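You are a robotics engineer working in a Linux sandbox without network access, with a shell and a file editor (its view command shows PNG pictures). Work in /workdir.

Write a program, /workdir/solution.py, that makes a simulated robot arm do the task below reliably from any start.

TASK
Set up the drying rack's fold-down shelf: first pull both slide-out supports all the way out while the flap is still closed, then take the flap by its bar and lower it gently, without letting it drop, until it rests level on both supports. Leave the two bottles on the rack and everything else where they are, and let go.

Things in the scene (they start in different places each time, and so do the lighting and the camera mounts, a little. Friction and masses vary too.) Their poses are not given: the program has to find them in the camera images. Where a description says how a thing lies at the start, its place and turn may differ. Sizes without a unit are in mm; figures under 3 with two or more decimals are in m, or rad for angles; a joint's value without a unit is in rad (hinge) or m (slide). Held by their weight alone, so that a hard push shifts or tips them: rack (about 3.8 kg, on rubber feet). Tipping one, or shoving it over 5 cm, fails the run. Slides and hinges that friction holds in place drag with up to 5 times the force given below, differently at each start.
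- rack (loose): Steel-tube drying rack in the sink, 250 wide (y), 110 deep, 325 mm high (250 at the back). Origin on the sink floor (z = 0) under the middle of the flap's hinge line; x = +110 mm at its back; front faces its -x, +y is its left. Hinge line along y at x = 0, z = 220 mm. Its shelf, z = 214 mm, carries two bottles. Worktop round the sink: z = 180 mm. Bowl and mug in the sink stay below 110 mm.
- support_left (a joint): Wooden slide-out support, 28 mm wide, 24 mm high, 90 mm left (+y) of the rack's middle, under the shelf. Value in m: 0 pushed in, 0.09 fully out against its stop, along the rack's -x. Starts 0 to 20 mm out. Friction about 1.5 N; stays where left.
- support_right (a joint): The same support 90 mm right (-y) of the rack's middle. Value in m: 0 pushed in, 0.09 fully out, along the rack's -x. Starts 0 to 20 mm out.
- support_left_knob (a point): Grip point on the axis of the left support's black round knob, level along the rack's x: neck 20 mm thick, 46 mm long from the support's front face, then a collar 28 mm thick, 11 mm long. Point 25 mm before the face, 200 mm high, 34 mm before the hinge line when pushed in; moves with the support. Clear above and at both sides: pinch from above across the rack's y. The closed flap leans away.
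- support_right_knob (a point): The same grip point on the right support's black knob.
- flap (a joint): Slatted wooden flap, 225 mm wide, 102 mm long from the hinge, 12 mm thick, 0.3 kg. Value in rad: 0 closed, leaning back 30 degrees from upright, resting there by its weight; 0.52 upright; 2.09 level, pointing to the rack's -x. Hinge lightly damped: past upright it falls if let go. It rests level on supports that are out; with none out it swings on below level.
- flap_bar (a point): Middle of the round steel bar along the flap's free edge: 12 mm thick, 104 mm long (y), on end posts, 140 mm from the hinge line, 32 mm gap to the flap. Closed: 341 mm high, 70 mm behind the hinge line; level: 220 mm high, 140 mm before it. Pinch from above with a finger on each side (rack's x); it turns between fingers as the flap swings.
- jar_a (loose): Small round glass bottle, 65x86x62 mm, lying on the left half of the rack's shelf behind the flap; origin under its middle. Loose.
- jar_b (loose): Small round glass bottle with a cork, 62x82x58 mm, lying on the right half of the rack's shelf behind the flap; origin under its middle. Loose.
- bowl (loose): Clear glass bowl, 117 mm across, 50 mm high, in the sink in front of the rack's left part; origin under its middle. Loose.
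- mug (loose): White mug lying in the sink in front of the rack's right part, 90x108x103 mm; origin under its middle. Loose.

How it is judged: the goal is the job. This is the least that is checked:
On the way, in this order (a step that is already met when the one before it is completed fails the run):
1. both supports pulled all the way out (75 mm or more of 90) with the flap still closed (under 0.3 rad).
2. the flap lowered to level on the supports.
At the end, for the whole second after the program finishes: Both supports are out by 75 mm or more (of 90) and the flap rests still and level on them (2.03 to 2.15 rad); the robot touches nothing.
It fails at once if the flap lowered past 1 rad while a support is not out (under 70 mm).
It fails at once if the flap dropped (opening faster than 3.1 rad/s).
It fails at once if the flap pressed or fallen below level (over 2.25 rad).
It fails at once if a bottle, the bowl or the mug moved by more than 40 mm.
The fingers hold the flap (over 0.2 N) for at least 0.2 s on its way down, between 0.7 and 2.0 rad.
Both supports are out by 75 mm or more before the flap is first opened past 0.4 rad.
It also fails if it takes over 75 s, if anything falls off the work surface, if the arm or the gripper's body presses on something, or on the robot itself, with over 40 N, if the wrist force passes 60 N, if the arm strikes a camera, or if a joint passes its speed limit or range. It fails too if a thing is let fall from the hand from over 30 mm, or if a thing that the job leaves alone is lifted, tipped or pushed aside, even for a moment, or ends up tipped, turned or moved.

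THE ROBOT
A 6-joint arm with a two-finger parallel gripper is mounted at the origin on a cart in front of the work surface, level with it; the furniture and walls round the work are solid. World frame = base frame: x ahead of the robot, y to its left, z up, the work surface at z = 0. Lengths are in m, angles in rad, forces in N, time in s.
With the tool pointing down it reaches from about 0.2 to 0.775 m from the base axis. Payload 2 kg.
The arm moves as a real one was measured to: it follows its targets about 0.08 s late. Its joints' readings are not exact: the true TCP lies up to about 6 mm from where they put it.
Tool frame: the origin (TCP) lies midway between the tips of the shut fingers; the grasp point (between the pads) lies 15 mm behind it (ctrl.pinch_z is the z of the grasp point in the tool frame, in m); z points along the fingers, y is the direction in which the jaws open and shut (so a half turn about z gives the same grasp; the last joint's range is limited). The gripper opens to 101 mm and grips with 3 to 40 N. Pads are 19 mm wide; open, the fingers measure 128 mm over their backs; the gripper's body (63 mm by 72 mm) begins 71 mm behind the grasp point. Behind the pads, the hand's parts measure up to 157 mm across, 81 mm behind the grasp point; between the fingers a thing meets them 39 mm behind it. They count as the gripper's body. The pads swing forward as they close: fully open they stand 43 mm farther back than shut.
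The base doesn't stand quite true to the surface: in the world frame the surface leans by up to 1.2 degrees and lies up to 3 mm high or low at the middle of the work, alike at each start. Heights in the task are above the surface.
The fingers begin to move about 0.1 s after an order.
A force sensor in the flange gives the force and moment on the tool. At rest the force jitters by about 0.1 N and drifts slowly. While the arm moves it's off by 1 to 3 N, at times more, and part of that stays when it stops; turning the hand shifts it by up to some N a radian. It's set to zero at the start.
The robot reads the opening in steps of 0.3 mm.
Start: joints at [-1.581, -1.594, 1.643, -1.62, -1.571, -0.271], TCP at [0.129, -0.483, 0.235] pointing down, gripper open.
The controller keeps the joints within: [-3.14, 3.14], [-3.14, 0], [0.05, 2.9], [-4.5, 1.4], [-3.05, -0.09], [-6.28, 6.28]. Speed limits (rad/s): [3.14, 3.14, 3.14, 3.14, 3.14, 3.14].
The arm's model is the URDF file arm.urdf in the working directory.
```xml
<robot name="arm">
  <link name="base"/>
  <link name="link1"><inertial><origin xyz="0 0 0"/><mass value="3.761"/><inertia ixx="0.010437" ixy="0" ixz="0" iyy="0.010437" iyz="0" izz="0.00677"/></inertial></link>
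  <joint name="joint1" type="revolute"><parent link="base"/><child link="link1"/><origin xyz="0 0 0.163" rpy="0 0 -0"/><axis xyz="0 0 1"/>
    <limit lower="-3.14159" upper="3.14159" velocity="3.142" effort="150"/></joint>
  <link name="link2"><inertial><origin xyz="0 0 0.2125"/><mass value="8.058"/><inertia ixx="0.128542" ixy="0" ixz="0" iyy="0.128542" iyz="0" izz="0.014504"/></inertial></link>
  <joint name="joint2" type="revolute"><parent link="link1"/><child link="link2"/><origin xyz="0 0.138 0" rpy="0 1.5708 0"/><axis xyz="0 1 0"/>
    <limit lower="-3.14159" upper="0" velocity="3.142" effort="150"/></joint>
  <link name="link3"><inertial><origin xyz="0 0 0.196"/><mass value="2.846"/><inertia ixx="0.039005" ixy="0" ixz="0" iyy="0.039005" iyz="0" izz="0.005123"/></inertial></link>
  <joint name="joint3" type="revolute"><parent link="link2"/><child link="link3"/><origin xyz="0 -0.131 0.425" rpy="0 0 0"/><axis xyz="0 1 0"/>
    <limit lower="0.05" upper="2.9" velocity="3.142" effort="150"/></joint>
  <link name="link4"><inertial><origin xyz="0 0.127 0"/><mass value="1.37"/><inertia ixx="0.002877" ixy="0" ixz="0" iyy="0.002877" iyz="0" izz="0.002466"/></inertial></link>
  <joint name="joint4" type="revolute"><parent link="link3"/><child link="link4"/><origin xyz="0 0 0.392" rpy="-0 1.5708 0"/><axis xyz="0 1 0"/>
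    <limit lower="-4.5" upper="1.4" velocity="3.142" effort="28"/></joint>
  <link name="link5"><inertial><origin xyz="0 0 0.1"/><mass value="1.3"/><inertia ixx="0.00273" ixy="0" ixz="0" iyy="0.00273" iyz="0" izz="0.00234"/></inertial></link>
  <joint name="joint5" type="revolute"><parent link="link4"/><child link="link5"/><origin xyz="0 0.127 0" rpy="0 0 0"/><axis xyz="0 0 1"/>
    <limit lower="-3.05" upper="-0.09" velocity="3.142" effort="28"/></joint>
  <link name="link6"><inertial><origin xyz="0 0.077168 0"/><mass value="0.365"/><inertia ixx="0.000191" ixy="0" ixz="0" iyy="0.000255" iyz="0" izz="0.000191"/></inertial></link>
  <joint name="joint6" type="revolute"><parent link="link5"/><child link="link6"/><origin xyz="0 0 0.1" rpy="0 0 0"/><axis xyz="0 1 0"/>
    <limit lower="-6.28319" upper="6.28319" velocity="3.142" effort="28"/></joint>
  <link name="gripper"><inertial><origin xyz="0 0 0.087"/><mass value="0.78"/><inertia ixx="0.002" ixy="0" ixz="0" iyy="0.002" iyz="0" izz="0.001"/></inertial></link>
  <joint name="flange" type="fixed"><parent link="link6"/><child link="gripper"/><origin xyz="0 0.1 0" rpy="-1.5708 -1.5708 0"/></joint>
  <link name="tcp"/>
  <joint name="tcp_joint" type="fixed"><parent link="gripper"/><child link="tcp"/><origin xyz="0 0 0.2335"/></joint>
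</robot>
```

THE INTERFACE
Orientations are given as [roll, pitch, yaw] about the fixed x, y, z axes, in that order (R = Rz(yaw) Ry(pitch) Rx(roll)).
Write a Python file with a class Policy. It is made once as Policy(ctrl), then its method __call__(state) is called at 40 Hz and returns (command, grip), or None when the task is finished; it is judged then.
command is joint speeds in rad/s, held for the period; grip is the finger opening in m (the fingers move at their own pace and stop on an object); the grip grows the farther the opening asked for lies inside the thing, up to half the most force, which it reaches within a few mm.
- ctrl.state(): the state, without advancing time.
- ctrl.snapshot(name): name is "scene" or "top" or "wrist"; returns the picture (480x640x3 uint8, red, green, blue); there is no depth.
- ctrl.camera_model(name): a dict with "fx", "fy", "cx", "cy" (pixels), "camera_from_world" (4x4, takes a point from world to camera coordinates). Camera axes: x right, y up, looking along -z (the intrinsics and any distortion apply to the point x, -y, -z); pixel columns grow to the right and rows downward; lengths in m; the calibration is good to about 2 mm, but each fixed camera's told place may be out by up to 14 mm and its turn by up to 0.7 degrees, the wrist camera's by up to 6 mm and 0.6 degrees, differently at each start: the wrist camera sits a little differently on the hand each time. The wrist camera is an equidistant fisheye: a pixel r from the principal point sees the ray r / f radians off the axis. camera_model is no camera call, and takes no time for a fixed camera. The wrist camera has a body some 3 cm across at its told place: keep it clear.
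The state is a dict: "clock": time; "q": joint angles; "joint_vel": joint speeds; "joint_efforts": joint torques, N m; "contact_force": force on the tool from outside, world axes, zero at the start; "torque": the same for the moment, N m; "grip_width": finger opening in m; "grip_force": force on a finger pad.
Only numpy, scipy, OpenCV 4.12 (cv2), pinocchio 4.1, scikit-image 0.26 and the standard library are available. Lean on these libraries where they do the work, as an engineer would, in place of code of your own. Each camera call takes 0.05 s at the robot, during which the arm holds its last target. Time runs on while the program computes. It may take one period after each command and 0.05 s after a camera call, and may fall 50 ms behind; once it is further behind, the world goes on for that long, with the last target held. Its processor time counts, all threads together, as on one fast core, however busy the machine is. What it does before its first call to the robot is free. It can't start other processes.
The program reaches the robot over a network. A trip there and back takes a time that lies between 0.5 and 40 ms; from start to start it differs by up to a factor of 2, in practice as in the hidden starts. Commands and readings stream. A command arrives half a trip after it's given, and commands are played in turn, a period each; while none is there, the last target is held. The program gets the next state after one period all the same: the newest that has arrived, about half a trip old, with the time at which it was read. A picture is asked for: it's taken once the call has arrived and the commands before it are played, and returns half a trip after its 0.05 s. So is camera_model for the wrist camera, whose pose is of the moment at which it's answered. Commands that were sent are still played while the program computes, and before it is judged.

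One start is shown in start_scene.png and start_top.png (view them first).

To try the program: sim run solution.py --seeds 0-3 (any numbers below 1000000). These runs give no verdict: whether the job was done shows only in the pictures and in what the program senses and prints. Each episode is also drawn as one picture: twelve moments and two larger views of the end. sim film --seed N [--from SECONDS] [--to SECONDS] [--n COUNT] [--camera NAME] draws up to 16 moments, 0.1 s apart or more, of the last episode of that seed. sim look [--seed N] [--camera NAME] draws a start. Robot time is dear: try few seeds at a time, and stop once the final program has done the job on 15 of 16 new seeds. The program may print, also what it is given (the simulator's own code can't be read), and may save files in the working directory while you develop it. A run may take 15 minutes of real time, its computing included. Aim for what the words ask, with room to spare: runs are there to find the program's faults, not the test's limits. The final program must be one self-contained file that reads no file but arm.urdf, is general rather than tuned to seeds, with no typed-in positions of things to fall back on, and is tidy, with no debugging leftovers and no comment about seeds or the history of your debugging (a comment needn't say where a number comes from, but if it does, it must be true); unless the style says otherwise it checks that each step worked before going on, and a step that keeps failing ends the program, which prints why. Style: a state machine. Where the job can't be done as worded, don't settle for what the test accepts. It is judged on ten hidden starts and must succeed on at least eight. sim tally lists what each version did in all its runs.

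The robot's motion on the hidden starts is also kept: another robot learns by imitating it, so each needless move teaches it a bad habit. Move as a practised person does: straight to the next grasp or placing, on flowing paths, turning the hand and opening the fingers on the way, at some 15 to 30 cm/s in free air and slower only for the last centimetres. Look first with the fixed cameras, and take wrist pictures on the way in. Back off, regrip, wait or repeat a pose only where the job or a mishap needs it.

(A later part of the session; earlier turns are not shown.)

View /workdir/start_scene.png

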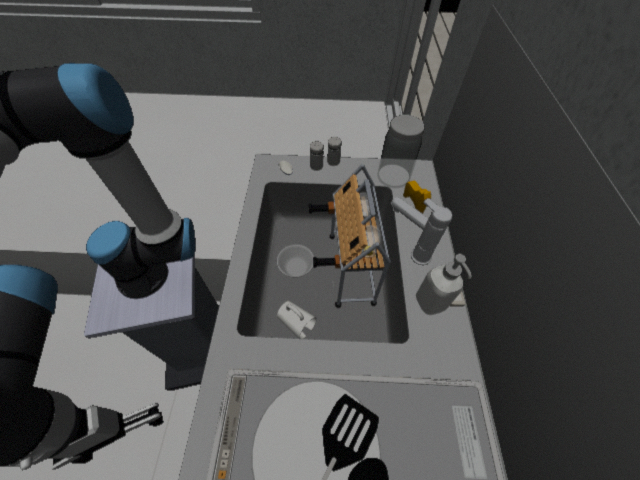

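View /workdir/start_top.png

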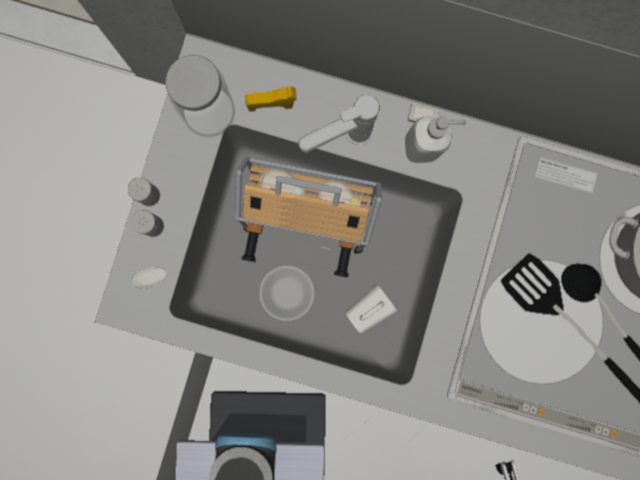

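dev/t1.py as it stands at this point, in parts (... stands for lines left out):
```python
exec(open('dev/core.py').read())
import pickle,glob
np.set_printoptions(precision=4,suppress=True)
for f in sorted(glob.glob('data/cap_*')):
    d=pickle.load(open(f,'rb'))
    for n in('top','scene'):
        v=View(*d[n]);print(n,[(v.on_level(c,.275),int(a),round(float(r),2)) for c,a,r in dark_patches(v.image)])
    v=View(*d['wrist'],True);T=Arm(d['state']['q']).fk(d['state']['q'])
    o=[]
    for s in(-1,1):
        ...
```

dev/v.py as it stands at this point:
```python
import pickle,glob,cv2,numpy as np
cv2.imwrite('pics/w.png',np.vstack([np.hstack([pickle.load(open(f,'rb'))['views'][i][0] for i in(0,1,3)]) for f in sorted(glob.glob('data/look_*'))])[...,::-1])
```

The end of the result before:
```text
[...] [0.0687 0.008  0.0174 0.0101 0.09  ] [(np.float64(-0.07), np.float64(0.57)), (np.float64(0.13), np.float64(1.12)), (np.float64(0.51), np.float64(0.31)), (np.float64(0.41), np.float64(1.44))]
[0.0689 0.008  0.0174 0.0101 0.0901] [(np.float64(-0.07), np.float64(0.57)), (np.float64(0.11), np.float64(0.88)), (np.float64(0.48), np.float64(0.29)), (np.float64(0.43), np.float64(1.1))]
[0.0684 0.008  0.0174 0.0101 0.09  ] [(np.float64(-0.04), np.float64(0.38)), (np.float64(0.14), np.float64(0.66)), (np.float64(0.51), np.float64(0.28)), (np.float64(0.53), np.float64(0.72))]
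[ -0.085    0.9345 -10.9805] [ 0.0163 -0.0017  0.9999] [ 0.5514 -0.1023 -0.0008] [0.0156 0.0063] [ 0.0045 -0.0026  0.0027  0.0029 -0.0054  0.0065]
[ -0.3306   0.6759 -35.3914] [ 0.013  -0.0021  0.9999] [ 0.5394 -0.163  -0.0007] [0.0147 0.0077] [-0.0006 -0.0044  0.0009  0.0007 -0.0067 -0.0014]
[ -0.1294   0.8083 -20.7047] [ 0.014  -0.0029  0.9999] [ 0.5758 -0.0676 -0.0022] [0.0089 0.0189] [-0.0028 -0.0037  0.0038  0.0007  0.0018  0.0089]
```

```bash
cd /workdir; cat > solution.py <<'E'
"""Set up the drying rack's shelf: pull out both supports, then lower the flap onto them.

The fixed cameras find the rack by the two black pads on its flap, a wrist picture on the way in
refines that, and the force sensor tells when a support is at its stop and when the flap rests.
"""
from collections import Counter, deque
from enum import Enum, auto
from itertools import combinations

import cv2
import numpy as np
import pinocchio as pin
from scipy.interpolate import BSpline
from scipy.ndimage import map_coordinates
from scipy.optimize import least_squares

cv2.setNumThreads(1)

DT = 0.025
X, Y, Z = np.eye(3)
LEFT, RIGHT = 1, -1
SIDE_NAME = {LEFT: "left", RIGHT: "right"}

# The rack's shape, in its own frame (m, rad).
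HINGE = 0.220 * Z
FLAP_LEAN, FLAP_LEVEL = np.radians(30), np.radians(120)
BAR_REACH, BAR_THICKNESS = 0.140, 0.012
SUPPORT_Y, SUPPORT_TOP, SUPPORT_TRAVEL = 0.090, 0.212, 0.090
KNOB_ROOT_X, KNOB_Z, KNOB_GRIP, KNOB_LENGTH = -0.009, 0.200, 0.025, 0.057
NECK_RADIUS, COLLAR_RADIUS = 0.010, 0.014
PAD_REACH, PAD_PROUD, PAD_HALF_LENGTH, PAD_HALF_WIDTH = 0.0684, 0.008, 0.0174, 0.010

# The hand.
FINGER_HALF_WIDTH, OPEN_FINGER_SETBACK = 0.0095, 0.043
KNOB_TILT = np.radians(15)  # leans the wrist camera away from the bar
KNOB_OPENING, BAR_OPENING, RELEASE_OPENING = 0.046, 0.036, 0.028
KNOB_SQUEEZE, BAR_SQUEEZE = 0.004, 0.002
LOOK_POINT = np.array([-0.075, -0.065, 0.355])  # rack frame; both pads and knobs are in view
BAR_GRIP_BIAS = np.array([-0.001, 0.0, -0.003])  # the closed flap can only yield to the front

# Motion (m/s, m/s^2, rad/s) and touch (N).
FREE_SPEED, WORK_SPEED, NEAR_SPEED, FEEL_SPEED = 0.29, 0.15, 0.08, 0.014
ACCELERATION, JOINT_SPEED = 0.8, 2.5
STOP_FORCE, REST_FORCE, JAM_FORCE = 2.0, 2.0, 14.0
ATTEMPTS = 3


class StepFailed(Exception):
    """A step's check did not pass."""


def unit(vectors):
    return vectors / np.linalg.norm(vectors, axis=-1, keepdims=True)


def transform(pose, points):
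    return np.asarray(points) @ pose.rotation.T + pose.translation


# ---------------------------------------------------------------- rack model

def flap_axes(angle):
    """The directions along the flap and in which it opens."""
    sin, cos = np.sin(FLAP_LEAN - angle), np.cos(FLAP_LEAN - angle)
    return np.array([sin, 0.0, cos]), np.array([-cos, 0.0, sin])


def bar_centre(angle):
    return HINGE + BAR_REACH * flap_axes(angle)[0]


def pad_centre(side):
    along, out = flap_axes(0.0)
    return HINGE + PAD_REACH * along + PAD_PROUD * out + side * SUPPORT_Y * Y


def knob_root(side, extension):
    return np.array([KNOB_ROOT_X - extension, side * SUPPORT_Y, KNOB_Z])


def pad_outline(side):
    """Pairs of a point on a pad's edge and its outward normal."""
    along = flap_axes(0.0)[0]
    length, width = PAD_HALF_LENGTH * along, PAD_HALF_WIDTH * Y
    centre = pad_centre(side)
    return [(centre + sign * to_edge + t * edge, sign * normal)
            for to_edge, edge, normal in ((length, width, along), (width, length, Y))
            for sign in (1, -1) for t in np.linspace(-0.7, 0.7, 5)]


def knob_outline(side, extension, eye):
    """Pairs of a point on a knob's outline, as seen from eye, and its outward normal."""
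    root = knob_root(side, extension)
    end = root - KNOB_LENGTH * X
    facing = unit((eye - root) * [0, 1, 1])
    across = np.cross(X, facing)
    rim = np.sign(eye[0] - end[0]) * facing
    outline = [(root - t * X + sign * NECK_RADIUS * across, sign * across)
               for sign in (1, -1) for t in np.linspace(0.012, 0.040, 7)]
    for a in np.linspace(-0.5, 0.5, 5):
        outline.append((root + NECK_RADIUS * (np.cos(a) * facing + np.sin(a) * across), X))
        outline.append((end + COLLAR_RADIUS * (np.cos(a) * rim + np.sin(a) * across), -X))
    return outline


# ---------------------------------------------------------------- vision

class View:
    """A picture and its camera, whose pose has x right, y down and z ahead."""

    def __init__(self, image, model, fisheye=False, pose=None):
        self.image, self.model, self.fisheye = image, model, fisheye
        self.focal = np.array([model["fx"], model["fy"]])
        self.centre = np.array([model["cx"], model["cy"]])
        if pose is None:
            pose = pin.SE3(np.linalg.inv(model["camera_from_world"]) * [1, -1, -1, 1])
        self.pose = pose
        hsv = cv2.cvtColor(cv2.GaussianBlur(image, (3, 3), 0), cv2.COLOR_RGB2HSV)
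        self.wood = cv2.inRange(hsv, (4, 65, 45), (22, 230, 255)) > 0

    def project(self, points):
        local = transform(self.pose.inverse(), points)
        side, depth = local[..., :2], local[..., 2:]
        if not self.fisheye:
            return self.centre + self.focal * side / depth
        radius = np.linalg.norm(side, axis=-1, keepdims=True) + 1e-12
        return self.centre + self.focal * side / radius * np.arctan2(radius, depth)

    def at_height(self, pixel, height):
        """Where a pixel's ray meets a level plane."""
        side = (pixel - self.centre) / self.focal
        if self.fisheye:
            angle = np.linalg.norm(side) + 1e-12
            side = side * np.tan(angle) / angle
        ray = self.pose.rotation @ np.append(side, 1.0)
        return self.pose.translation + ray * (height - self.pose.translation[2]) / ray[2]

    def shows_wood(self, points):
        return map_coordinates(self.wood.view(np.uint8), self.project(points).T[::-1], order=0) > 0


def calibrate_wrist(view, tool, opening):
    """The wrist camera's pose on the hand, corrected by where it sees the open fingers' tips."""
    corners = transform(tool, [[FINGER_HALF_WIDTH, sign * opening / 2, -OPEN_FINGER_SETBACK]
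                               for sign in (-1, 1)])
    grey = cv2.medianBlur(cv2.cvtColor(view.image, cv2.COLOR_RGB2GRAY), 3).astype(np.float32)
    quadrant = np.zeros((16, 16), np.float32)
    quadrant[8:, 8:] = -1
    reach, seen = 32, []
    for expected, template in zip(view.project(corners), (quadrant[:, ::-1].copy(), quadrant)):
        left, top = np.round(expected).astype(int) - reach
        window = grey[top:top + 2 * reach, left:left + 2 * reach]
        black = np.percentile(window, 2)
        window = np.clip(window, black + 10, black + 35).astype(np.float32)
        match = cv2.minMaxLoc(cv2.matchTemplate(window, template, cv2.TM_CCOEFF))[3]
        seen.append(np.add(match, (left, top)) + (len(template) - 1) / 2)
    local = transform(view.pose.inverse(), corners)
    spread = np.repeat([0.004, 0.005], 3)

    def residuals(error):
        pixels = view.project(transform(view.pose * pin.exp6(-error * spread), local))
        return np.append(pixels - seen, error)

    error = least_squares(residuals, np.zeros(6)).x
    told = tool.inverse() * view.pose
    return told * pin.exp6(error * spread) if np.abs(error).max() < 3 else told


def find_pads(view):
    """Black patches ringed by wood, as points at the height of the closed flap's pads."""
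    if not view.wood.any():
        return []
    red = view.image[..., 0]
    dark = (red < 0.6 * np.median(red[view.wood])).astype(np.uint8)
    dark = cv2.morphologyEx(dark, cv2.MORPH_OPEN, np.ones((3, 3), np.uint8))
    count, labels, stats, centres = cv2.connectedComponentsWithStats(dark)
    pads = []
    for label in range(1, count):
        left, top, width, height, area = stats[label]
        if not (250 if view.fisheye else 25) < area < 4000 or min(left, top) < 4:
            continue
        box = np.s_[top - 4:top + height + 4, left - 4:left + width + 4]
        patch = (labels[box] == label).astype(np.uint8)
        ring = cv2.dilate(patch, None, iterations=3) > cv2.dilate(patch, None)
        if view.wood[box][ring].mean() > 0.7:
            pads.append(view.at_height(centres[label], pad_centre(LEFT)[2]))
    return pads


def rack_from_pads(view):
    """The rack's rough pose, taking it to stand level at z = 0 with its front to the robot."""
    def misfit(pair):
        return abs(np.linalg.norm(pair[0] - pair[1]) - 2 * SUPPORT_Y)

    pair = min(combinations(find_pads(view), 2), key=misfit, default=None)
    if pair is None or misfit(pair) > 0.015:
        raise StepFailed("the closed flap's two pads are not to be seen")
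    middle, left = (pair[0] + pair[1]) / 2, unit(pair[0] - pair[1])
    left *= np.sign(np.cross(left, Z) @ middle)
    rotation = np.column_stack([np.cross(left, Z), left, Z])
    return pin.SE3(rotation, middle - rotation @ pad_centre(0))


def average_with(view, rack):
    """Move the rack half way to where a second camera sees its pads."""
    shifts = [pad - rack.act(pad_centre(side)) for pad in find_pads(view) for side in SIDE_NAME]
    shifts = [shift for shift in shifts if np.linalg.norm(shift) < 0.045]
    if not shifts:
        return rack
    return pin.SE3(rack.rotation, rack.translation + np.mean(shifts, axis=0) / 2)


def seen_extension(view, rack, side):
    """How far a support is out, by where the wood of its top ends."""
    trials = np.arange(-0.015, SUPPORT_TRAVEL + 0.015, 0.0005)
    top = knob_root(side, 0.0) + (SUPPORT_TOP - KNOB_Z) * Z - np.outer(trials, X)
    wood = view.shows_wood(transform(rack, top))
    if not wood.any():
        raise StepFailed(f"the {SIDE_NAME[side]} support is not to be seen")
    return trials[wood].max()


def fit_outlines(view, red, rack, extensions, reach):
    """One round of fitting the outlines of pads and knobs to edges within reach pixels.

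    Returns the rack's pose, the supports' extensions and the share of points that fit.
    """
    eye = rack.actInv(view.pose.translation)
    parts = [(None, pad_outline(side)) for side in SIDE_NAME]
    parts += [(side, knob_outline(side, out, eye)) for side, out in extensions.items()]
    points, normals = np.concatenate([outline for _, outline in parts]).transpose(1, 0, 2)
    slides = np.array([[owner == side for side in extensions]
                       for owner, outline in parts for _ in outline], float)
    pixels = view.project(transform(rack, points))
    outward = unit(view.project(transform(rack, points + 0.001 * normals)) - pixels)
    steps = np.arange(-reach, reach + 0.1, 0.25)
    samples = pixels[:, None] + steps[:, None] * outward[:, None]
    profiles = map_coordinates(red, [samples[..., 1], samples[..., 0]], order=1, mode="nearest")
    edges = pixels + steps[2:-2][(profiles[:, 4:] - profiles[:, :-4]).argmax(1), None] * outward

    def residuals(change):
        pose = rack * pin.exp6(change[:6])
        moved = view.project(transform(pose, points - np.outer(slides @ change[6:], X)))
        return np.append(((moved - edges) * outward).sum(1), pose.rotation[:2, 2] / 0.02)

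    fit = least_squares(residuals, np.zeros(6 + len(extensions)), loss="soft_l1", f_scale=0.5,
                        x_scale=0.01, max_nfev=12)
    extensions = {side: out + step for (side, out), step in zip(extensions.items(), fit.x[6:])}
    return rack * pin.exp6(fit.x[:6]), extensions, np.mean(np.abs(fit.fun) < 1.5)


def measure_rack(view, sides):
    """The rack's pose and the extensions of the given supports, from a wrist picture."""
    red = cv2.GaussianBlur(view.image[..., 0].astype(np.float32), (0, 0), 0.8)
    rack, _, _ = fit_outlines(view, red, rack_from_pads(view), {}, reach=9)
    extensions = {side: seen_extension(view, rack, side) for side in sides}
    for reach in (6, 3):
        rack, extensions, fitting = fit_outlines(view, red, rack, extensions, reach)
    if fitting < 0.7 or abs(rack.translation[2]) > 0.02:
        raise StepFailed("the wrist picture does not match the rack")
    return rack, extensions


# ---------------------------------------------------------------- motion

class Arm:
    """Turns poses of the grasp point into joint speeds, and keeps the target sent so far."""

    def __init__(self, pinch_z):
        self.model = pin.buildModelFromUrdf("arm.urdf")
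        self.data = self.model.createData()
        self.frame = self.model.getFrameId("tcp")
        self.pinch = pinch_z * Z
        self.target = self.position = self.rotation = None

    def tool(self, q):
        pin.framesForwardKinematics(self.model, self.data, q)
        return self.data.oMf[self.frame].copy()

    def set_target(self, q):
        self.target = np.array(q)
        tool = self.tool(self.target)
        self.position, self.rotation = tool.act(self.pinch), tool.rotation.copy()

    def speeds_to(self, position, rotation=None):
        rotation = self.rotation if rotation is None else rotation
        tip, q = position - rotation @ self.pinch, self.target.copy()
        for _ in range(3):
            tool = self.tool(q)
            error = np.append(tip - tool.translation, pin.log3(rotation @ tool.rotation.T))
            jacobian = pin.computeFrameJacobian(self.model, self.data, q, self.frame,
                                                pin.LOCAL_WORLD_ALIGNED)
            q += np.linalg.solve(jacobian, error)
        q = np.clip(q, self.model.lowerPositionLimit, self.model.upperPositionLimit)
        speeds = (q - self.target) / DT
        speeds /= max(1.0, np.abs(speeds).max() / JOINT_SPEED)
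        self.set_target(self.target + speeds * DT)
        return speeds


def timed_curve(points, slow_end):
    """A position for each period, from rest to rest, on a curve that rounds off the points."""
    degree = min(2, len(points) - 1)
    knots = np.pad(np.linspace(0, 1, len(points) - degree + 1), degree, "edge")
    curve = BSpline(knots, np.array(points), degree)
    u = np.linspace(0, 1, 150)
    steps = np.linalg.norm(np.diff(curve(u), axis=0), axis=1) + 1e-9
    arc = np.append(0, np.cumsum(steps))
    bend = np.linalg.norm(np.gradient(np.gradient(curve(u), arc, axis=0), arc, axis=0), axis=1)
    limit = np.where(arc > arc[-1] - slow_end, NEAR_SPEED, FREE_SPEED)
    limit = np.minimum(limit, np.sqrt(1.5 * ACCELERATION / (bend + 1e-9)))
    limit[[0, -1]] = 0
    speed = np.sqrt((limit ** 2 + 2 * ACCELERATION * np.abs(arc[:, None] - arc)).min(1))
    times = np.append(0, np.cumsum(2 * steps / (speed[1:] + speed[:-1])))
    progress = np.interp(np.arange(DT, times[-1] + DT, DT), times, u)
    progress = np.convolve(np.pad(progress, 3, constant_values=(0, 1)), np.ones(4) / 4, "valid")
    return curve(progress)


def stroke(brisk, most):
    """Distances, one a period: at working speed up to brisk, then feeling the way up to most."""
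    distance = speed = 0.0
    while distance < most:
        braking = np.sqrt(FEEL_SPEED ** 2 + ACCELERATION * max(brisk - distance - speed * DT, 0))
        speed = min(WORK_SPEED, speed + ACCELERATION / 2 * DT, braking)
        distance += speed * DT
        yield distance


def give_way(force, slack):
    """The step, in one period, by which the hand yields to the part of a force beyond slack."""
    return np.clip(0.0008 * (force - np.clip(force, -slack, slack)), -0.015, 0.015) * DT


# ---------------------------------------------------------------- state machine

class State(Enum):
    LOCATE = auto()
    LOOK = auto()
    GRASP_KNOB = auto()
    PULL = auto()
    GRASP_BAR = auto()
    LOWER = auto()
    RELEASE = auto()
    RECOVER = auto()
    DONE = auto()


class Policy:
    """Each state is a generator that yields joint speeds and returns the next state."""

    def __init__(self, ctrl):
        self.ctrl = ctrl
        self.arm = Arm(ctrl.pinch_z)
        self.sensed = self.grip = self.rack = self.wrist_model = self.wrist_mount = None
        self.forces = deque(maxlen=2)
        self.extensions = {}
        self.to_pull = [RIGHT, LEFT]
        self.among_parts = False
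        self.machine = self.run()

    def __call__(self, state):
        self.sensed = state
        self.forces.append(state["contact_force"])
        speeds = next(self.machine, None)
        return None if speeds is None else (speeds, self.grip)

    def run(self):
        # For each state, its action and the state that follows if it fails.
        table = {
            State.LOCATE: (self.locate, State.LOCATE),
            State.LOOK: (self.look, State.LOOK),
            State.GRASP_KNOB: (self.grasp_knob, State.RECOVER),
            State.PULL: (self.pull, State.RECOVER),
            State.GRASP_BAR: (self.grasp_bar, State.RECOVER),
            State.LOWER: (self.lower, State.RECOVER),
            State.RELEASE: (self.release, State.DONE),
            State.RECOVER: (self.recover, State.DONE),
        }
        self.arm.set_target(self.sensed["q"])
        self.grip = self.sensed["grip_width"]
        state, failures = State.LOCATE, Counter()
        while state is not State.DONE:
            action, fallback = table[state]
            try:
                state = yield from action()
            except StepFailed as reason:
                failures[state] += 1
                if failures[state] >= ATTEMPTS or fallback is State.DONE:
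                    print(f"Giving up in {state.name}: {reason}.")
                    yield from self.withdraw()
                    return
                print(f"{state.name} failed: {reason}. Trying again.")
                state = fallback

    # States

    def locate(self):
        """Find the rack with the fixed cameras and calibrate the wrist camera on the fingers."""
        yield from self.hold(DT)
        top, scene, wrist = (View(self.ctrl.snapshot(name), self.ctrl.camera_model(name),
                                  fisheye=name == "wrist") for name in ("top", "scene", "wrist"))
        self.wrist_model = wrist.model
        self.wrist_mount = calibrate_wrist(wrist, self.arm.tool(self.sensed["q"]), self.grip)
        try:
            self.rack = average_with(scene, rack_from_pads(top))
        except StepFailed:
            self.rack = average_with(top, rack_from_pads(scene))
        return State.LOOK

    def look(self):
        """Go above the first knob and measure the rack from there."""
        self.grip = KNOB_OPENING
        yield from self.glide([self.rack.act(LOOK_POINT)], self.knob_rotation())
        yield from self.hold(0.075)
        self.rack, self.extensions = measure_rack(self.wrist_view(), self.to_pull)
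        return State.GRASP_KNOB if self.to_pull else State.GRASP_BAR

    def grasp_knob(self):
        side = self.to_pull[0]
        neck = knob_root(side, self.extensions[side]) - KNOB_GRIP * X
        yield from self.reach(neck - 0.002 * (X + Z), self.knob_rotation(), KNOB_OPENING)
        yield from self.pinch(2 * NECK_RADIUS, KNOB_SQUEEZE, f"{SIDE_NAME[side]} knob")
        return State.PULL

    def pull(self):
        """Draw the support out until the force rises above its sliding drag."""
        side = self.to_pull[0]
        out, across, up = (self.rack.rotation @ axis for axis in (-X, Y, Z))
        start, zero = self.arm.position, self.free_force
        travel = SUPPORT_TRAVEL - self.extensions[side]
        drags, yielded, stopped = deque(maxlen=16), np.zeros(3), False
        for distance in stroke(travel - 0.004, travel + 0.020):
            force = self.force() - zero
            drag, drawn = -force @ out, (self.hand() - start) @ out
            risen = len(drags) > 4 and drag > np.median(drags) + STOP_FORCE
            stopped = risen and drawn > travel - 0.008
            if stopped or drag > JAM_FORCE:
                break
            drags.append(drag)
            yielded += sum(give_way(force @ axis, 2.0) * axis for axis in (across, up))
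            yield self.arm.speeds_to(start + distance * out + yielded)
        yield from self.let_go(KNOB_OPENING, ease=-0.002 * out)
        if not stopped:
            raise StepFailed(f"the {SIDE_NAME[side]} support did not come out to its stop")
        self.to_pull.pop(0)
        return State.GRASP_KNOB if self.to_pull else State.GRASP_BAR

    def grasp_bar(self):
        """Pinch the bar, and see that both supports are out before the flap is moved."""
        rotation = self.rack.rotation @ np.column_stack([-Y, -X, -Z])
        yield from self.reach(bar_centre(0.0) + BAR_GRIP_BIAS, rotation, BAR_OPENING)
        yield from self.pinch(BAR_THICKNESS, BAR_SQUEEZE, "bar")
        view = self.wrist_view()
        self.to_pull = [side for side in (RIGHT, LEFT)
                        if seen_extension(view, self.rack, side) < SUPPORT_TRAVEL - 0.010]
        if self.to_pull:
            raise StepFailed(f"the {SIDE_NAME[self.to_pull[0]]} support is not fully out")
        return State.LOWER

    def lower(self):
        """Lead the bar round the hinge until the supports take the flap's weight."""
        offset = self.arm.position - self.rack.act(bar_centre(0.0))
        arc = BAR_REACH * FLAP_LEVEL
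        loads, trail = deque(maxlen=16), []
        for distance in stroke(arc - 0.006, arc + 0.018):
            angle = distance / BAR_REACH
            along, onward = (self.rack.rotation @ axis for axis in flap_axes(angle))
            force = self.force() - self.free_force
            load = -force @ onward
            if distance > arc - 0.015 and load > max(np.median(loads), 0.0) + REST_FORCE:
                return State.RELEASE
            if np.linalg.norm(force) > JAM_FORCE:
                break
            loads.append(load)
            offset += give_way(force @ along, 1.5) * along
            trail.append(self.rack.act(bar_centre(angle)) + offset)
            yield self.arm.speeds_to(trail[-1])
        yield from self.hold(0.1)
        for position in reversed(trail):
            yield self.arm.speeds_to(position)
        raise StepFailed("the flap did not come to rest on the supports, so it was led back up")

    def release(self):
        """Let go, rise clear, and see that the flap lies over the space between the supports."""
        yield from self.let_go(RELEASE_OPENING, ease=0.001 * Z)
        yield from self.withdraw()
        flap = [HINGE - x * X + y * Y for x in np.linspace(0.02, 0.095, 12)
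                for y in np.linspace(-0.06, -0.02, 5)]
        if self.wrist_view().shows_wood(transform(self.rack, flap)).mean() < 0.5:
            raise StepFailed("the flap is not seen lying on the supports")
        print("Done: both supports are out and the flap rests on them.")
        return State.DONE

    def recover(self):
        yield from self.withdraw()
        return State.LOOK

    # Senses

    def force(self):
        return np.mean(self.forces, axis=0)

    def hand(self):
        return self.arm.tool(self.sensed["q"]).act(self.arm.pinch)

    def wrist_view(self):
        """A wrist picture; the arm must have come to its target."""
        pose = self.arm.tool(self.arm.target) * self.wrist_mount
        return View(self.ctrl.snapshot("wrist"), self.wrist_model, fisheye=True, pose=pose)

    # Movements

    def knob_rotation(self):
        return self.rack.rotation @ pin.rpy.rpyToMatrix(np.pi, -KNOB_TILT, 0.0)

    def hold(self, seconds):
        for _ in range(round(seconds / DT)):
            yield np.zeros(6)

    def glide(self, points, rotation, slow_end=0.0, turning=(0.0, 1.0), guarded=True):
        """Follow a smooth curve to the last point, turning over the given share of the time."""
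        first, zero = self.arm.rotation, self.force()
        turn = pin.log3(rotation @ first.T)
        positions = timed_curve([self.arm.position, *points], slow_end)
        shares = np.interp(np.linspace(0, 1, len(positions)), turning, (0, 1))
        for position, share in zip(positions, shares ** 2 * (3 - 2 * shares)):
            if guarded and np.linalg.norm(self.force() - zero) > JAM_FORCE:
                raise StepFailed("the hand met something on its way")
            yield self.arm.speeds_to(position, pin.exp3(share * turn) @ first)

    def reach(self, point, rotation, opening):
        """Come down along the fingers on a point of the rack, in an arch from the last grasp."""
        goal = self.rack.act(point)
        points = [goal - 0.065 * rotation[:, 2], goal]
        if self.among_parts:
            points.insert(0, np.append(self.arm.position[:2], points[0][2]))
        self.grip, self.among_parts = max(opening, self.grip), True
        for speeds in self.glide(points, rotation, slow_end=0.015, turning=(0.1, 0.8)):
            if np.linalg.norm(self.arm.position - goal) < 0.15:
                self.grip = opening
            yield speeds

    def pinch(self, thickness, squeeze, name):
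        """Close on a part, letting it centre the hand, and check that it is held."""
        self.grip = thickness - squeeze
        yield from self.hold(0.15)
        self.free_force, held = self.force(), 0
        for _ in range(round(1.5 / DT)):
            jaws = self.arm.rotation[:, 1]
            step = give_way((self.force() - self.free_force) @ jaws, 1.0)
            yield self.arm.speeds_to(self.arm.position + step * jaws)
            fits = abs(self.sensed["grip_width"] - thickness) < 0.003
            held = held + 1 if fits and self.sensed["grip_force"] > 2.0 else 0
            if held >= 3:
                return
        raise StepFailed(f"the fingers did not close on the {name}")

    def let_go(self, opening, ease):
        """Open the fingers until they are free, while a small move takes the load off them."""
        self.grip, held_width = opening, self.sensed["grip_width"]
        for _ in range(4):
            yield self.arm.speeds_to(self.arm.position + ease / 4)
        for _ in range(round(1.0 / DT)):
            if self.sensed["grip_width"] > min(held_width + 0.005, opening - 0.002):
                return
            yield np.zeros(6)

    def withdraw(self):
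        """Rise clear of whatever the fingers are round."""
        if not self.among_parts:
            return
        if self.grip < RELEASE_OPENING:
            yield from self.let_go(BAR_OPENING, ease=np.zeros(3))
        clear = self.arm.position - 0.06 * self.arm.rotation[:, 2]
        yield from self.glide([clear], self.arm.rotation, guarded=False)
        self.among_parts = False
E
sed -i 's/        self.forces = deque(maxlen=2)/        self.forces, self.free_force = deque(maxlen=2), np.zeros(3)/' solution.py
cat > dev/wrap.py <<'E'

import pickle as _pk, time as _t
np.set_printoptions(precision=4,suppress=True,linewidth=160)
_P=Policy
_se=seen_extension
def seen_extension(*a):
    r=_se(*a);_S.append(round(float(r)*1e3,1));return r
_S=[]
class Policy(_P):
    def __init__(s,c):
        s.log=[];s.views=[];s.name=''
        for n in 'locate look grasp_knob pull grasp_bar lower release recover'.split():
            setattr(s,n,s.wrap(n,getattr(s,n)))
        super().__init__(c)
    def wrap(s,n,f):
        def g():
            s.name=n;r=yield from f()
            if n=='locate':s.r0=s.rack
            if n=='look':print('rack',s.rack.translation,np.degrees(pin.rpy.matrixToRpy(s.rack.rotation))[2].round(1),s.rack.rotation[:2,2],'coarse err',s.r0.translation-s.rack.translation,np.array(list(s.extensions.values())))
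            return r
        return g
    def let_go(s,o,ease):
        print(' ',s.name,round(s.sensed['clock'],2),s.rack.actInv(s.hand()),(s.rack.rotation.T@(s.force()-s.free_force)).round(1));yield from super().let_go(o,ease)
    def wrist_view(s):
        v=super().wrist_view();s.views.append((v.image,v.model,v.pose.homogeneous));return v
    def __call__(s,st):
        r=super().__call__(st)
        s.log.append((s.name,st,s.arm.position,s.hand(),s.grip))
        if r is None:
            k='%d'%(s.rack.translation[0]*1e4+.5);print(k,_S)
            _pk.dump((s.log,s.views,s.rack.homogeneous),open(f'data/run_{k}.pkl','wb'))
        return r
E
cat > dev/go.sh <<'E'
cd /workdir; cat solution.py dev/wrap.py > dev/logged.py; mkdir -p data/old; mv data/run_* data/old 2>/dev/null; sim run dev/logged.py --seeds $1
E
cat > dev/t2.py <<'E'
exec(open('solution.py').read())
import pickle,glob,time
np.set_printoptions(precision=4,suppress=True,linewidth=150)
a=Arm(-.015)
for f in sorted(glob.glob('data/cap_*')+glob.glob('data/look_*')):
    d=pickle.load(open(f,'rb'));w=View(*d['wrist'],True);T=a.tool(d['state']['q']);m=calibrate_wrist(w,T,.1008)
    r=average_with(View(*d['scene']),rack_from_pads(View(*d['top'])))
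    print(pin.log6((T.inverse()*w.pose).inverse()*m).vector,r.translation)
    for im,mo,st in d.get('views',[])[:3]:
        t=time.process_time()
        try:r,e=measure_rack(View(im,mo,True,a.tool(st['q'])*m),[1,-1]);print('   ',r.translation,r.rotation[:,2],r.rotation[1,0].round(4),np.array(list(e.values())),round(time.process_time()-t,3))
        except StepFailed as x:print(x)
E
python3 dev/t2.py; python3 -c "import matplotlib"
```

```text
[-0.0005  0.0009 -0.0026 -0.0003 -0.0001  0.0015] [ 0.5802 -0.1228  0.    ]
[ 0.0036 -0.0039  0.0014  0.001   0.0008 -0.0009] [ 0.5504 -0.1006  0.    ]
[-0.0021 -0.0048  0.0023  0.0012 -0.0002  0.0013] [ 0.5812 -0.0702  0.    ]
[-0.0019  0.0031 -0.0007 -0.0007 -0.0012 -0.0063] [ 0.5489 -0.1674  0.    ]
[-0.0007 -0.0016  0.004   0.0005 -0.     -0.0007] [ 0.5847 -0.1857  0.    ]
[ 0.001  -0.002   0.0022  0.0005  0.0001 -0.0021] [ 0.577 -0.081  0.   ]
[-0.0025 -0.0026  0.0054  0.0008 -0.0007 -0.0025] [ 0.5381 -0.1756  0.    ]
[-0.0013 -0.0053 -0.001   0.0012 -0.0017 -0.0074] [ 0.5419 -0.1614  0.    ]
[ 0.0036 -0.0039  0.0014  0.001   0.0008 -0.0009] [ 0.5506 -0.1003  0.    ]
    [ 0.552  -0.1037  0.0005] [0.0141 0.002  0.9999] -0.1803 [0.0157 0.007 ] 0.022
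the closed flap's two pads are not to be seen
    [ 0.5516 -0.1056  0.0003] [0.0175 0.0077 0.9998] -0.1836 [0.0161 0.0062] 0.017
[-0.0014 -0.0053 -0.001   0.0012 -0.0017 -0.0074] [ 0.5425 -0.161   0.    ]
    [ 0.5423 -0.1651  0.0007] [0.0042 0.0038 1.    ] -0.5708 [0.015  0.0087] 0.017
    [ 0.5414 -0.1667  0.0008] [0.0107 0.0092 0.9999] -0.5761 [0.0152 0.008 ] 0.018
    [ 0.5398 -0.1651  0.0015] [0.0123 0.0004 0.9999] -0.5718 [0.0147 0.0079] 0.018
[-0.0021 -0.0048  0.0023  0.0012 -0.0002  0.0013] [ 0.5813 -0.0702  0.    ]
    [ 0.579  -0.0667 -0.0002] [ 0.0048 -0.0055  1.    ] -0.345 [0.009  0.0195] 0.017
    [ 0.5781 -0.0684 -0.0013] [0.012  0.0001 0.9999] -0.349 [0.0092 0.0188] 0.016
    [ 0.5782 -0.0686 -0.0004] [ 0.0088 -0.0003  1.    ] -0.3465 [0.0093 0.0188] 0.017
Traceback (most recent call last):
  File "<string>", line 1, in <module>
    import matplotlib
ModuleNotFoundError: No module named 'matplotlib'
```

```bash
cd /workdir; cat > dev/plot.py <<'E'
import pickle,glob,cv2,numpy as np,sys
rows=[]
for f in (sys.argv[1:] or sorted(glob.glob('data/run_*'))[:4]):
    log,views,T=pickle.load(open(f,'rb'));R=T[:3,:3]
    im=np.full((420,1900,3),255,np.uint8);t=np.array([l[1]['clock'] for l in log]);x=t/t[-1]*1890
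    for n in range(-10,11,2):cv2.line(im,(0,210-n*18),(1900,210-n*18),(150,)*3 if n==0 else(230,)*3);cv2.putText(im,str(n),(0,210-n*18),0,.4,(0,0,0))
    for s in range(int(t[-1])+1):cv2.putText(im,str(s),(int(s/t[-1]*1890),415),0,.4,(0,0,0))
    for i in range(1,len(log)):
        if log[i][0]!=log[i-1][0]:cv2.line(im,(int(x[i]),0),(int(x[i]),420),(0,0,0));cv2.putText(im,log[i][0],(int(x[i]),12),0,.45,(0,0,0))
    F=np.array([l[1]['contact_force'] for l in log])@R;H=np.array([l[3] for l in log])
    sp=np.r_[0,np.linalg.norm(np.diff(H,axis=0),axis=1)/np.maximum(np.diff(t),1e-3)]
    for y,c in((F[:,0],(0,0,255)),(F[:,1],(0,160,0)),(F[:,2],(255,0,0)),(np.array([l[1]['grip_force'] for l in log])/2,(0,170,255)),(-sp*30,(200,0,200))):
        cv2.polylines(im,[np.c_[x,210-18*y].astype(np.int32)],0,c,1,cv2.LINE_AA)
    cv2.putText(im,f,(20,40),0,.5,(0,0,0));rows.append(im)
cv2.imwrite('pics/p.png',np.vstack(rows))
E
bash dev/go.sh 0; python3 dev/plot.py; cp $(ls -t pics/film*|head -1) pics/last.png
```

View /workdir/pics/p.png

View /workdir/pics/last.png

```text
seed 0: ran (16.98 s)
  peaks (forces smoothed over 0.04 s; joint_speed as a share of its limit): {'wrist_N': 14.91, 'joint_speed': 0.48}
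  printed:
    rack [ 0.579  -0.067  -0.0001] -20.1 [ 0.0045 -0.0059] coarse err [ 0.0022 -0.0032  0.0001] [0.0197 0.0089]
      pull 5.53 [-0.1287 -0.0908  0.1989] [4.8 2.2 0.6]
      pull 9.06 [-0.1287  0.0896  0.1986] [ 9.9  1.  -2. ]
      release 14.82 [-0.1426 -0.      0.2117] [-4.1 -0.4  4.8]
    Done: both supports are out and the flap rests on them.
    5790 [20.5, 9.5, 90.5, 88.5]
seed 0 drawn, picture: /workdir/pics/film_12_0.png
1 run
```

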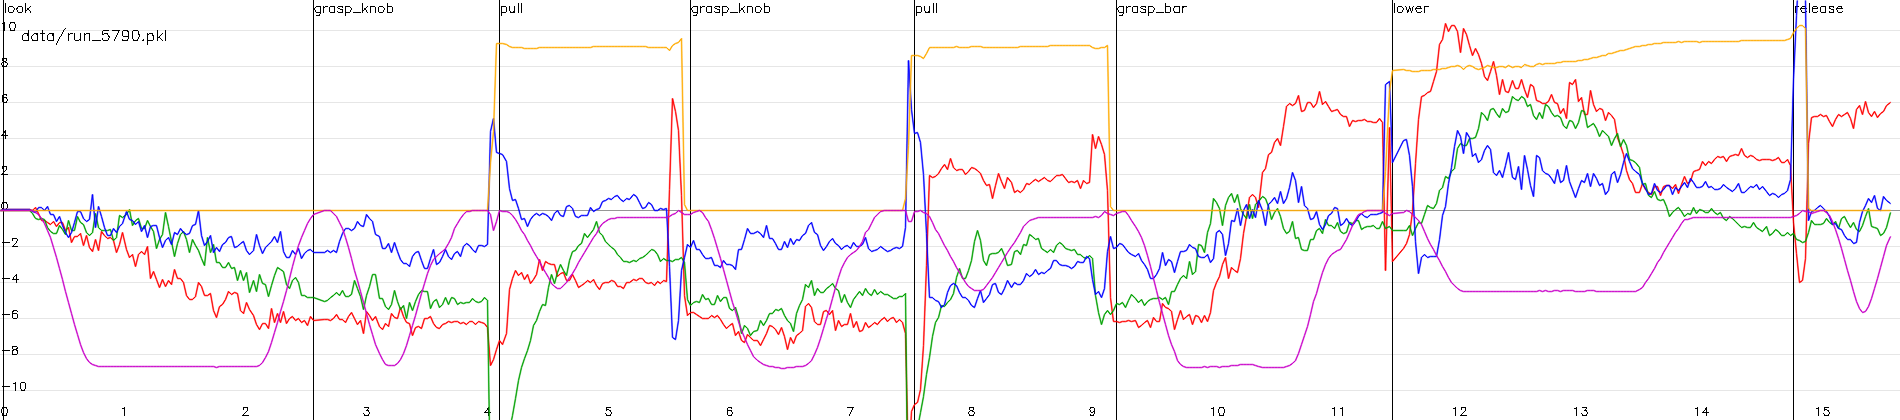

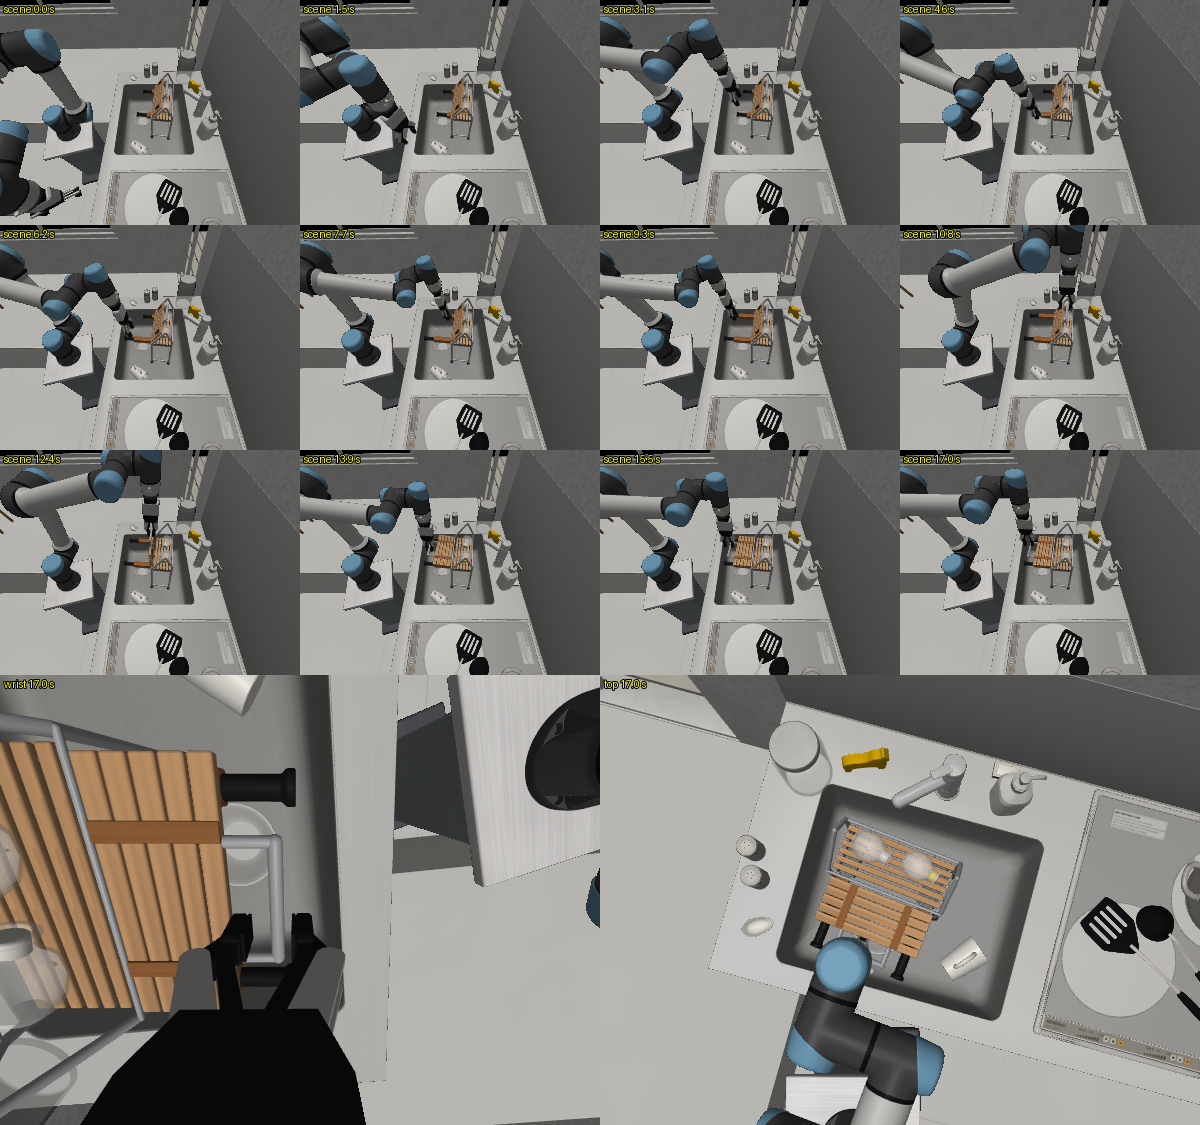

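```bash
cd /workdir; cat > dev/raw.py <<'E'
import pickle,sys,numpy as np
np.set_printoptions(precision=1,suppress=True,linewidth=150,floatmode='fixed')
log,views,T=pickle.load(open(sys.argv[1],'rb'));R=T[:3,:3];o=T[:3,3]
for a,b in zip(sys.argv[2::2],sys.argv[3::2]):
    for n,s,p,h,g in log:
        if float(a)<s['clock']<float(b):print(n[:7],'%.3f'%s['clock'],(p-o)@R*1e3,(h-o)@R*1e3,s['contact_force']@R,'%.1f %.1f %.1f'%(g*1e3,s['grip_width']*1e3,s['grip_force']))
    print()
E
python3 dev/raw.py data/run_5790.pkl 3.7 4.4 5.45 5.75 7.4 7.7 8.95 9.25 11.2 11.7 14.75 15
```

```text
grasp_k 3.708 [-55.7 -90.0 198.1] [-56.7 -90.0 201.3] [-6.2 -5.3 -2.6] 46.0 46.0 0.0
grasp_k 3.733 [-55.7 -90.0 198.0] [-56.4 -90.0 200.0] [-6.2 -4.8 -2.8] 46.0 46.0 0.0
grasp_k 3.758 [-55.7 -90.0 198.0] [-56.2 -90.0 199.2] [-6.2 -4.9 -2.4] 16.0 46.0 0.0
grasp_k 3.783 [-55.7 -90.0 198.0] [-56.0 -90.0 198.6] [-6.2 -5.2 -2.3] 16.0 46.0 0.0
grasp_k 3.808 [-55.7 -90.0 198.0] [-55.9 -90.0 198.3] [-6.3 -5.1 -2.6] 16.0 46.0 0.0
grasp_k 3.833 [-55.7 -90.0 198.0] [-55.9 -90.0 198.1] [-6.2 -5.2 -2.0] 16.0 46.0 0.0
grasp_k 3.858 [-55.7 -90.0 198.0] [-55.8 -90.0 198.0] [-6.3 -5.1 -1.9] 16.0 46.0 0.0
grasp_k 3.883 [-55.7 -90.0 198.0] [-55.8 -90.0 198.0] [-6.2 -5.1 -2.0] 16.0 44.8 0.0
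grasp_k 3.908 [-55.7 -90.0 198.0] [-55.8 -90.0 198.0] [-6.2 -4.9 -2.2] 16.0 41.9 0.0
grasp_k 3.933 [-55.7 -90.0 198.0] [-55.7 -90.0 198.0] [-6.4 -5.1 -2.4] 16.0 39.0 0.0
grasp_k 3.958 [-55.7 -90.0 198.0] [-55.7 -90.0 198.0] [-6.2 -5.1 -2.0] 16.0 35.7 0.0
grasp_k 3.983 [-55.7 -90.0 198.0] [-55.7 -90.0 198.0] [-6.3 -5.1 -2.0] 16.0 32.5 0.0
grasp_k 4.008 [-55.7 -90.0 198.0] [-55.7 -90.0 198.0] [-6.3 -4.9 -2.0] 16.0 29.3 0.0
grasp_k 4.033 [-55.7 -90.0 198.0] [-55.7 -90.0 198.0] [-6.5 -5.0 -1.9] 16.0 26.1 0.0
grasp_k 4.058 [-55.7 -90.1 198.0] [-55.7 -90.2 198.0] [ -8.7 -16.0   4.4] 16.0 23.1 5.3
grasp_k 4.083 [-55.7 -90.4 198.0] [-55.5 -91.1 198.4] [ -8.3 -24.0   5.1] 16.0 20.2 8.8
grasp_k 4.108 [-55.7 -90.6 198.0] [-55.4 -91.6 198.6] [ -7.8 -13.9   3.2] 16.0 19.0 18.5
pull 4.133 [-56.0 -90.8 198.1] [-55.4 -91.5 198.7] [ -7.2 -15.8   3.1] 16.0 19.0 18.5
pull 4.158 [-56.5 -91.0 198.1] [-55.4 -91.6 198.6] [ -7.4 -14.9   3.1] 16.0 19.0 18.5
pull 4.183 [-57.2 -91.1 198.2] [-55.4 -91.7 198.6] [ -6.9 -13.4   2.7] 16.0 19.0 18.4
pull 4.208 [-58.2 -91.2 198.2] [-55.5 -91.7 198.7] [ -4.4 -12.3   1.2] 16.0 19.0 18.2
pull 4.233 [-59.5 -91.3 198.2] [-55.7 -91.8 198.7] [ -3.8 -11.4   0.6] 16.0 19.0 18.1
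pull 4.258 [-61.0 -91.4 198.3] [-56.2 -91.8 198.7] [ -3.4 -10.5   0.6] 16.0 19.0 18.1
pull 4.283 [-62.7 -91.4 198.3] [-56.8 -91.9 198.7] [-3.6 -9.5  0.1] 16.0 19.0 18.0
pull 4.308 [-64.7 -91.5 198.3] [-57.8 -91.9 198.6] [-3.5 -8.8 -0.5] 16.0 19.0 18.0
pull 4.333 [-67.0 -91.5 198.3] [-58.9 -91.9 198.6] [-3.9 -8.2 -0.5] 16.0 19.0 18.0
pull 4.358 [-69.5 -91.5 198.3] [-60.3 -91.9 198.6] [-3.6 -7.8 -0.9] 16.0 19.0 18.0
pull 4.383 [-72.2 -91.5 198.3] [-62.0 -91.9 198.6] [-4.1 -7.3 -0.5] 16.0 19.0 18.0

pull 5.458 [-129.5  -91.0  198.5] [-127.6  -90.8  198.9] [-4.1 -2.9  0.1] 16.0 19.0 18.1
pull 5.483 [-129.9  -91.0  198.5] [-128.0  -90.8  198.9] [-3.9 -2.7  0.0] 16.0 19.0 18.1
pull 5.508 [-130.2  -91.0  198.5] [-128.3  -90.8  198.9] [-3.9 -2.8  0.1] 16.0 19.0 18.1
pull 5.533 [-129.7  -91.0  198.5] [-128.7  -90.8  198.9] [ 1.1 -2.8 -3.2] 46.0 19.0 17.7
pull 5.558 [-129.2  -91.0  198.5] [-128.9  -90.8  198.9] [ 6.2 -2.8 -7.1] 46.0 19.0 18.3
pull 5.583 [-128.7  -91.0  198.5] [-129.0  -90.8  198.9] [ 5.5 -2.8 -7.2] 46.0 19.0 18.5
pull 5.608 [-128.2  -91.0  198.5] [-129.0  -90.8  198.9] [ 4.4 -2.8 -6.1] 46.0 19.0 18.7
pull 5.633 [-128.2  -91.0  198.5] [-128.9  -90.7  198.9] [ 0.8 -2.6 -3.4] 46.0 19.0 19.0
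pull 5.658 [-128.2  -91.0  198.5] [-128.7  -90.7  198.8] [-4.8 -2.9 -2.6] 46.0 20.2 0.6
pull 5.683 [-128.2  -91.0  198.5] [-128.7  -90.9  198.6] [-5.9 -5.0 -1.9] 46.0 23.1 0.0
grasp_k 5.708 [-128.2  -91.0  198.7] [-128.5  -91.0  198.5] [-5.7 -5.3 -2.1] 46.0 26.1 0.0
grasp_k 5.733 [-128.2  -91.0  199.0] [-128.4  -91.0  198.5] [-5.7 -5.1 -1.7] 46.0 29.3 0.0

grasp_k 7.408 [-44.9  90.0 198.0] [-44.9  90.0 198.0] [-6.3 -4.9 -2.1] 16.0 32.5 0.0
grasp_k 7.433 [-44.9  90.0 198.0] [-44.9  90.0 198.0] [-6.1 -4.8 -2.1] 16.0 29.3 0.0
grasp_k 7.458 [-44.9  90.0 198.0] [-44.9  90.0 198.0] [-6.3 -4.8 -2.0] 16.0 26.1 0.0
grasp_k 7.483 [-44.9  90.0 198.0] [-44.9  90.0 198.0] [-6.9 -4.7 -1.0] 16.0 23.1 1.2
grasp_k 7.508 [-44.9  89.9 198.0] [-44.9  89.5 198.1] [-14.3 -19.4   8.3] 16.0 20.2 7.2
grasp_k 7.533 [-44.9  89.7 198.0] [-44.8  89.0 198.3] [-11.2 -12.1   5.6] 16.0 19.0 17.2
pull 7.558 [-45.2  89.6 198.1] [-44.8  89.0 198.4] [-10.8 -12.7   4.2] 16.0 19.0 17.1
pull 7.583 [-45.7  89.4 198.2] [-44.8  89.0 198.4] [-10.7 -12.1   4.3] 16.0 19.0 17.1
pull 7.608 [-46.4  89.3 198.3] [-44.8  88.9 198.4] [-10.0 -11.3   3.8] 16.0 19.0 17.0
pull 7.633 [-47.4  89.3 198.3] [-44.9  88.9 198.4] [ -7.5 -10.3   2.0] 16.0 19.0 16.8
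pull 7.658 [-48.7  89.2 198.4] [-45.1  88.9 198.5] [-3.1 -9.1 -1.3] 16.0 19.0 17.4
pull 7.683 [-50.2  89.2 198.4] [-45.3  88.8 198.5] [ 1.9 -8.2 -4.9] 16.0 19.0 18.1

pull 8.958 [-129.6   89.5  198.1] [-127.4   89.7  198.6] [ 1.7 -2.6 -2.9] 16.0 19.0 18.2
pull 8.983 [-129.9   89.5  198.1] [-127.7   89.7  198.6] [ 1.5 -2.7 -2.6] 16.0 19.0 18.2
pull 9.008 [-130.3   89.5  198.1] [-128.0   89.7  198.6] [ 1.5 -2.5 -2.7] 16.0 19.0 18.2
pull 9.033 [-130.6   89.5  198.1] [-128.4   89.7  198.6] [ 4.2 -2.7 -3.9] 16.0 19.0 18.0
pull 9.058 [-130.1   89.5  198.1] [-128.7   89.6  198.6] [ 3.4 -4.8 -4.7] 46.0 19.0 18.0
pull 9.083 [-129.6   89.5  198.1] [-129.0   89.5  198.6] [ 4.1 -5.7 -4.5] 46.0 19.0 18.0
pull 9.108 [-129.1   89.5  198.1] [-129.2   89.4  198.6] [ 3.6 -6.3 -4.8] 46.0 19.0 18.0
pull 9.133 [-128.6   89.5  198.1] [-129.3   89.3  198.6] [ 3.1 -5.8 -4.3] 46.0 19.0 18.1
pull 9.158 [-128.6   89.5  198.1] [-129.2   89.3  198.6] [ 1.1 -5.6 -2.3] 46.0 19.0 18.3
pull 9.183 [-128.6   89.5  198.1] [-129.0   89.3  198.5] [-4.9 -5.8 -1.5] 46.0 20.2 0.4
pull 9.208 [-128.6   89.5  198.1] [-129.0   89.4  198.3] [-6.2 -5.6 -2.1] 46.0 22.9 0.0
grasp_b 9.233 [-128.6   89.5  198.4] [-128.8   89.5  198.2] [-6.2 -5.2 -2.1] 46.0 26.1 0.0

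grasp_b 11.208 [ 69.0   0.0 338.2] [ 68.9  -0.0 338.6] [ 4.9 -0.6 -0.7] 10.0 36.0 0.0
grasp_b 11.233 [ 69.0   0.0 338.2] [ 68.9  -0.0 338.4] [ 5.0 -0.6 -0.3] 10.0 36.0 0.0
grasp_b 11.258 [ 69.0   0.0 338.2] [ 69.0   0.0 338.3] [ 5.0 -1.1 -0.2] 10.0 36.0 0.0
grasp_b 11.283 [ 69.0   0.0 338.2] [ 69.0  -0.0 338.2] [ 5.1 -1.0 -0.4] 10.0 34.9 0.0
grasp_b 11.308 [ 69.0   0.0 338.2] [ 69.0  -0.0 338.2] [ 4.9 -0.9 -0.4] 10.0 31.9 0.0
grasp_b 11.333 [ 69.0   0.0 338.2] [ 69.0  -0.0 338.2] [ 4.9 -0.9 -0.2] 10.0 28.7 0.0
grasp_b 11.358 [ 69.0   0.0 338.2] [ 69.0  -0.0 338.2] [ 4.8 -0.9 -0.3] 10.0 25.8 0.0
grasp_b 11.383 [ 69.0   0.0 338.2] [ 69.0   0.0 338.2] [ 4.8 -1.0 -0.3] 10.0 22.6 0.0
grasp_b 11.408 [ 69.0   0.0 338.2] [ 69.0  -0.0 338.3] [ 5.1 -1.0 -0.2] 10.0 19.3 0.0
grasp_b 11.433 [ 69.0   0.0 338.2] [ 69.0  -0.0 338.3] [ 4.9 -0.6 -0.1] 10.0 16.1 0.0
grasp_b 11.458 [ 68.9   0.0 338.2] [ 68.8  -0.0 338.2] [-3.4 -1.0  7.0] 10.0 13.2 4.3
grasp_b 11.483 [ 68.9   0.0 338.2] [ 68.6   0.0 338.4] [ 4.6 -0.9  7.2] 10.0 11.1 13.2
lower 11.508 [ 68.7   0.0 338.4] [ 68.6   0.0 338.6] [-2.9 -1.2  2.6] 10.0 11.1 15.5
lower 11.600 [ 68.2   0.0 338.6] [ 68.3   0.0 338.5] [-2.2 -1.2  3.9] 10.0 11.1 15.6
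lower 11.625 [ 67.6   0.0 339.0] [ 68.2   0.0 338.5] [-1.8 -1.1  3.9] 10.0 11.1 15.6
lower 11.650 [ 66.7   0.0 339.5] [ 68.2   0.0 338.6] [-1.4 -0.9  3.1] 10.0 11.1 15.5
lower 11.675 [ 65.6   0.0 340.1] [ 68.0   0.0 338.6] [-0.1 -1.4  1.3] 10.0 11.1 15.4

lower 14.775 [-142.4    0.0  210.8] [-142.6   -0.0  212.3] [ 2.8 -1.2  1.1] 10.0 10.8 18.9
lower 14.800 [-142.4    0.0  210.5] [-142.6   -0.0  212.0] [ 2.5 -1.4  1.7] 10.0 10.8 19.1
release 14.825 [-142.4    0.0  210.7] [-142.6   -0.0  211.7] [-0.7 -1.3  7.2] 28.0 11.1 19.7
release 14.850 [-142.4    0.0  211.0] [-142.6   -0.0  211.4] [-2.4 -1.6 10.8] 28.0 11.1 20.1
release 14.875 [-142.4    0.0  211.2] [-142.7   -0.0  211.3] [-4.0 -1.7 14.0] 28.0 11.1 20.5
release 14.900 [-142.4    0.0  211.5] [-142.7   -0.0  211.3] [-3.9 -1.8 13.8] 28.0 11.1 20.5
release 14.925 [-142.4    0.0  211.5] [-142.7   -0.0  211.3] [-2.7 -1.7 11.8] 28.0 11.1 20.2
release 14.950 [-142.4    0.0  211.5] [-142.7   -0.0  211.4] [ 3.7 -1.3 -0.6] 28.0 12.3 0.2
release 14.975 [-142.4    0.0  211.5] [-142.6   -0.0  211.4] [ 5.1 -0.6 -0.1] 28.0 14.9 0.0
```

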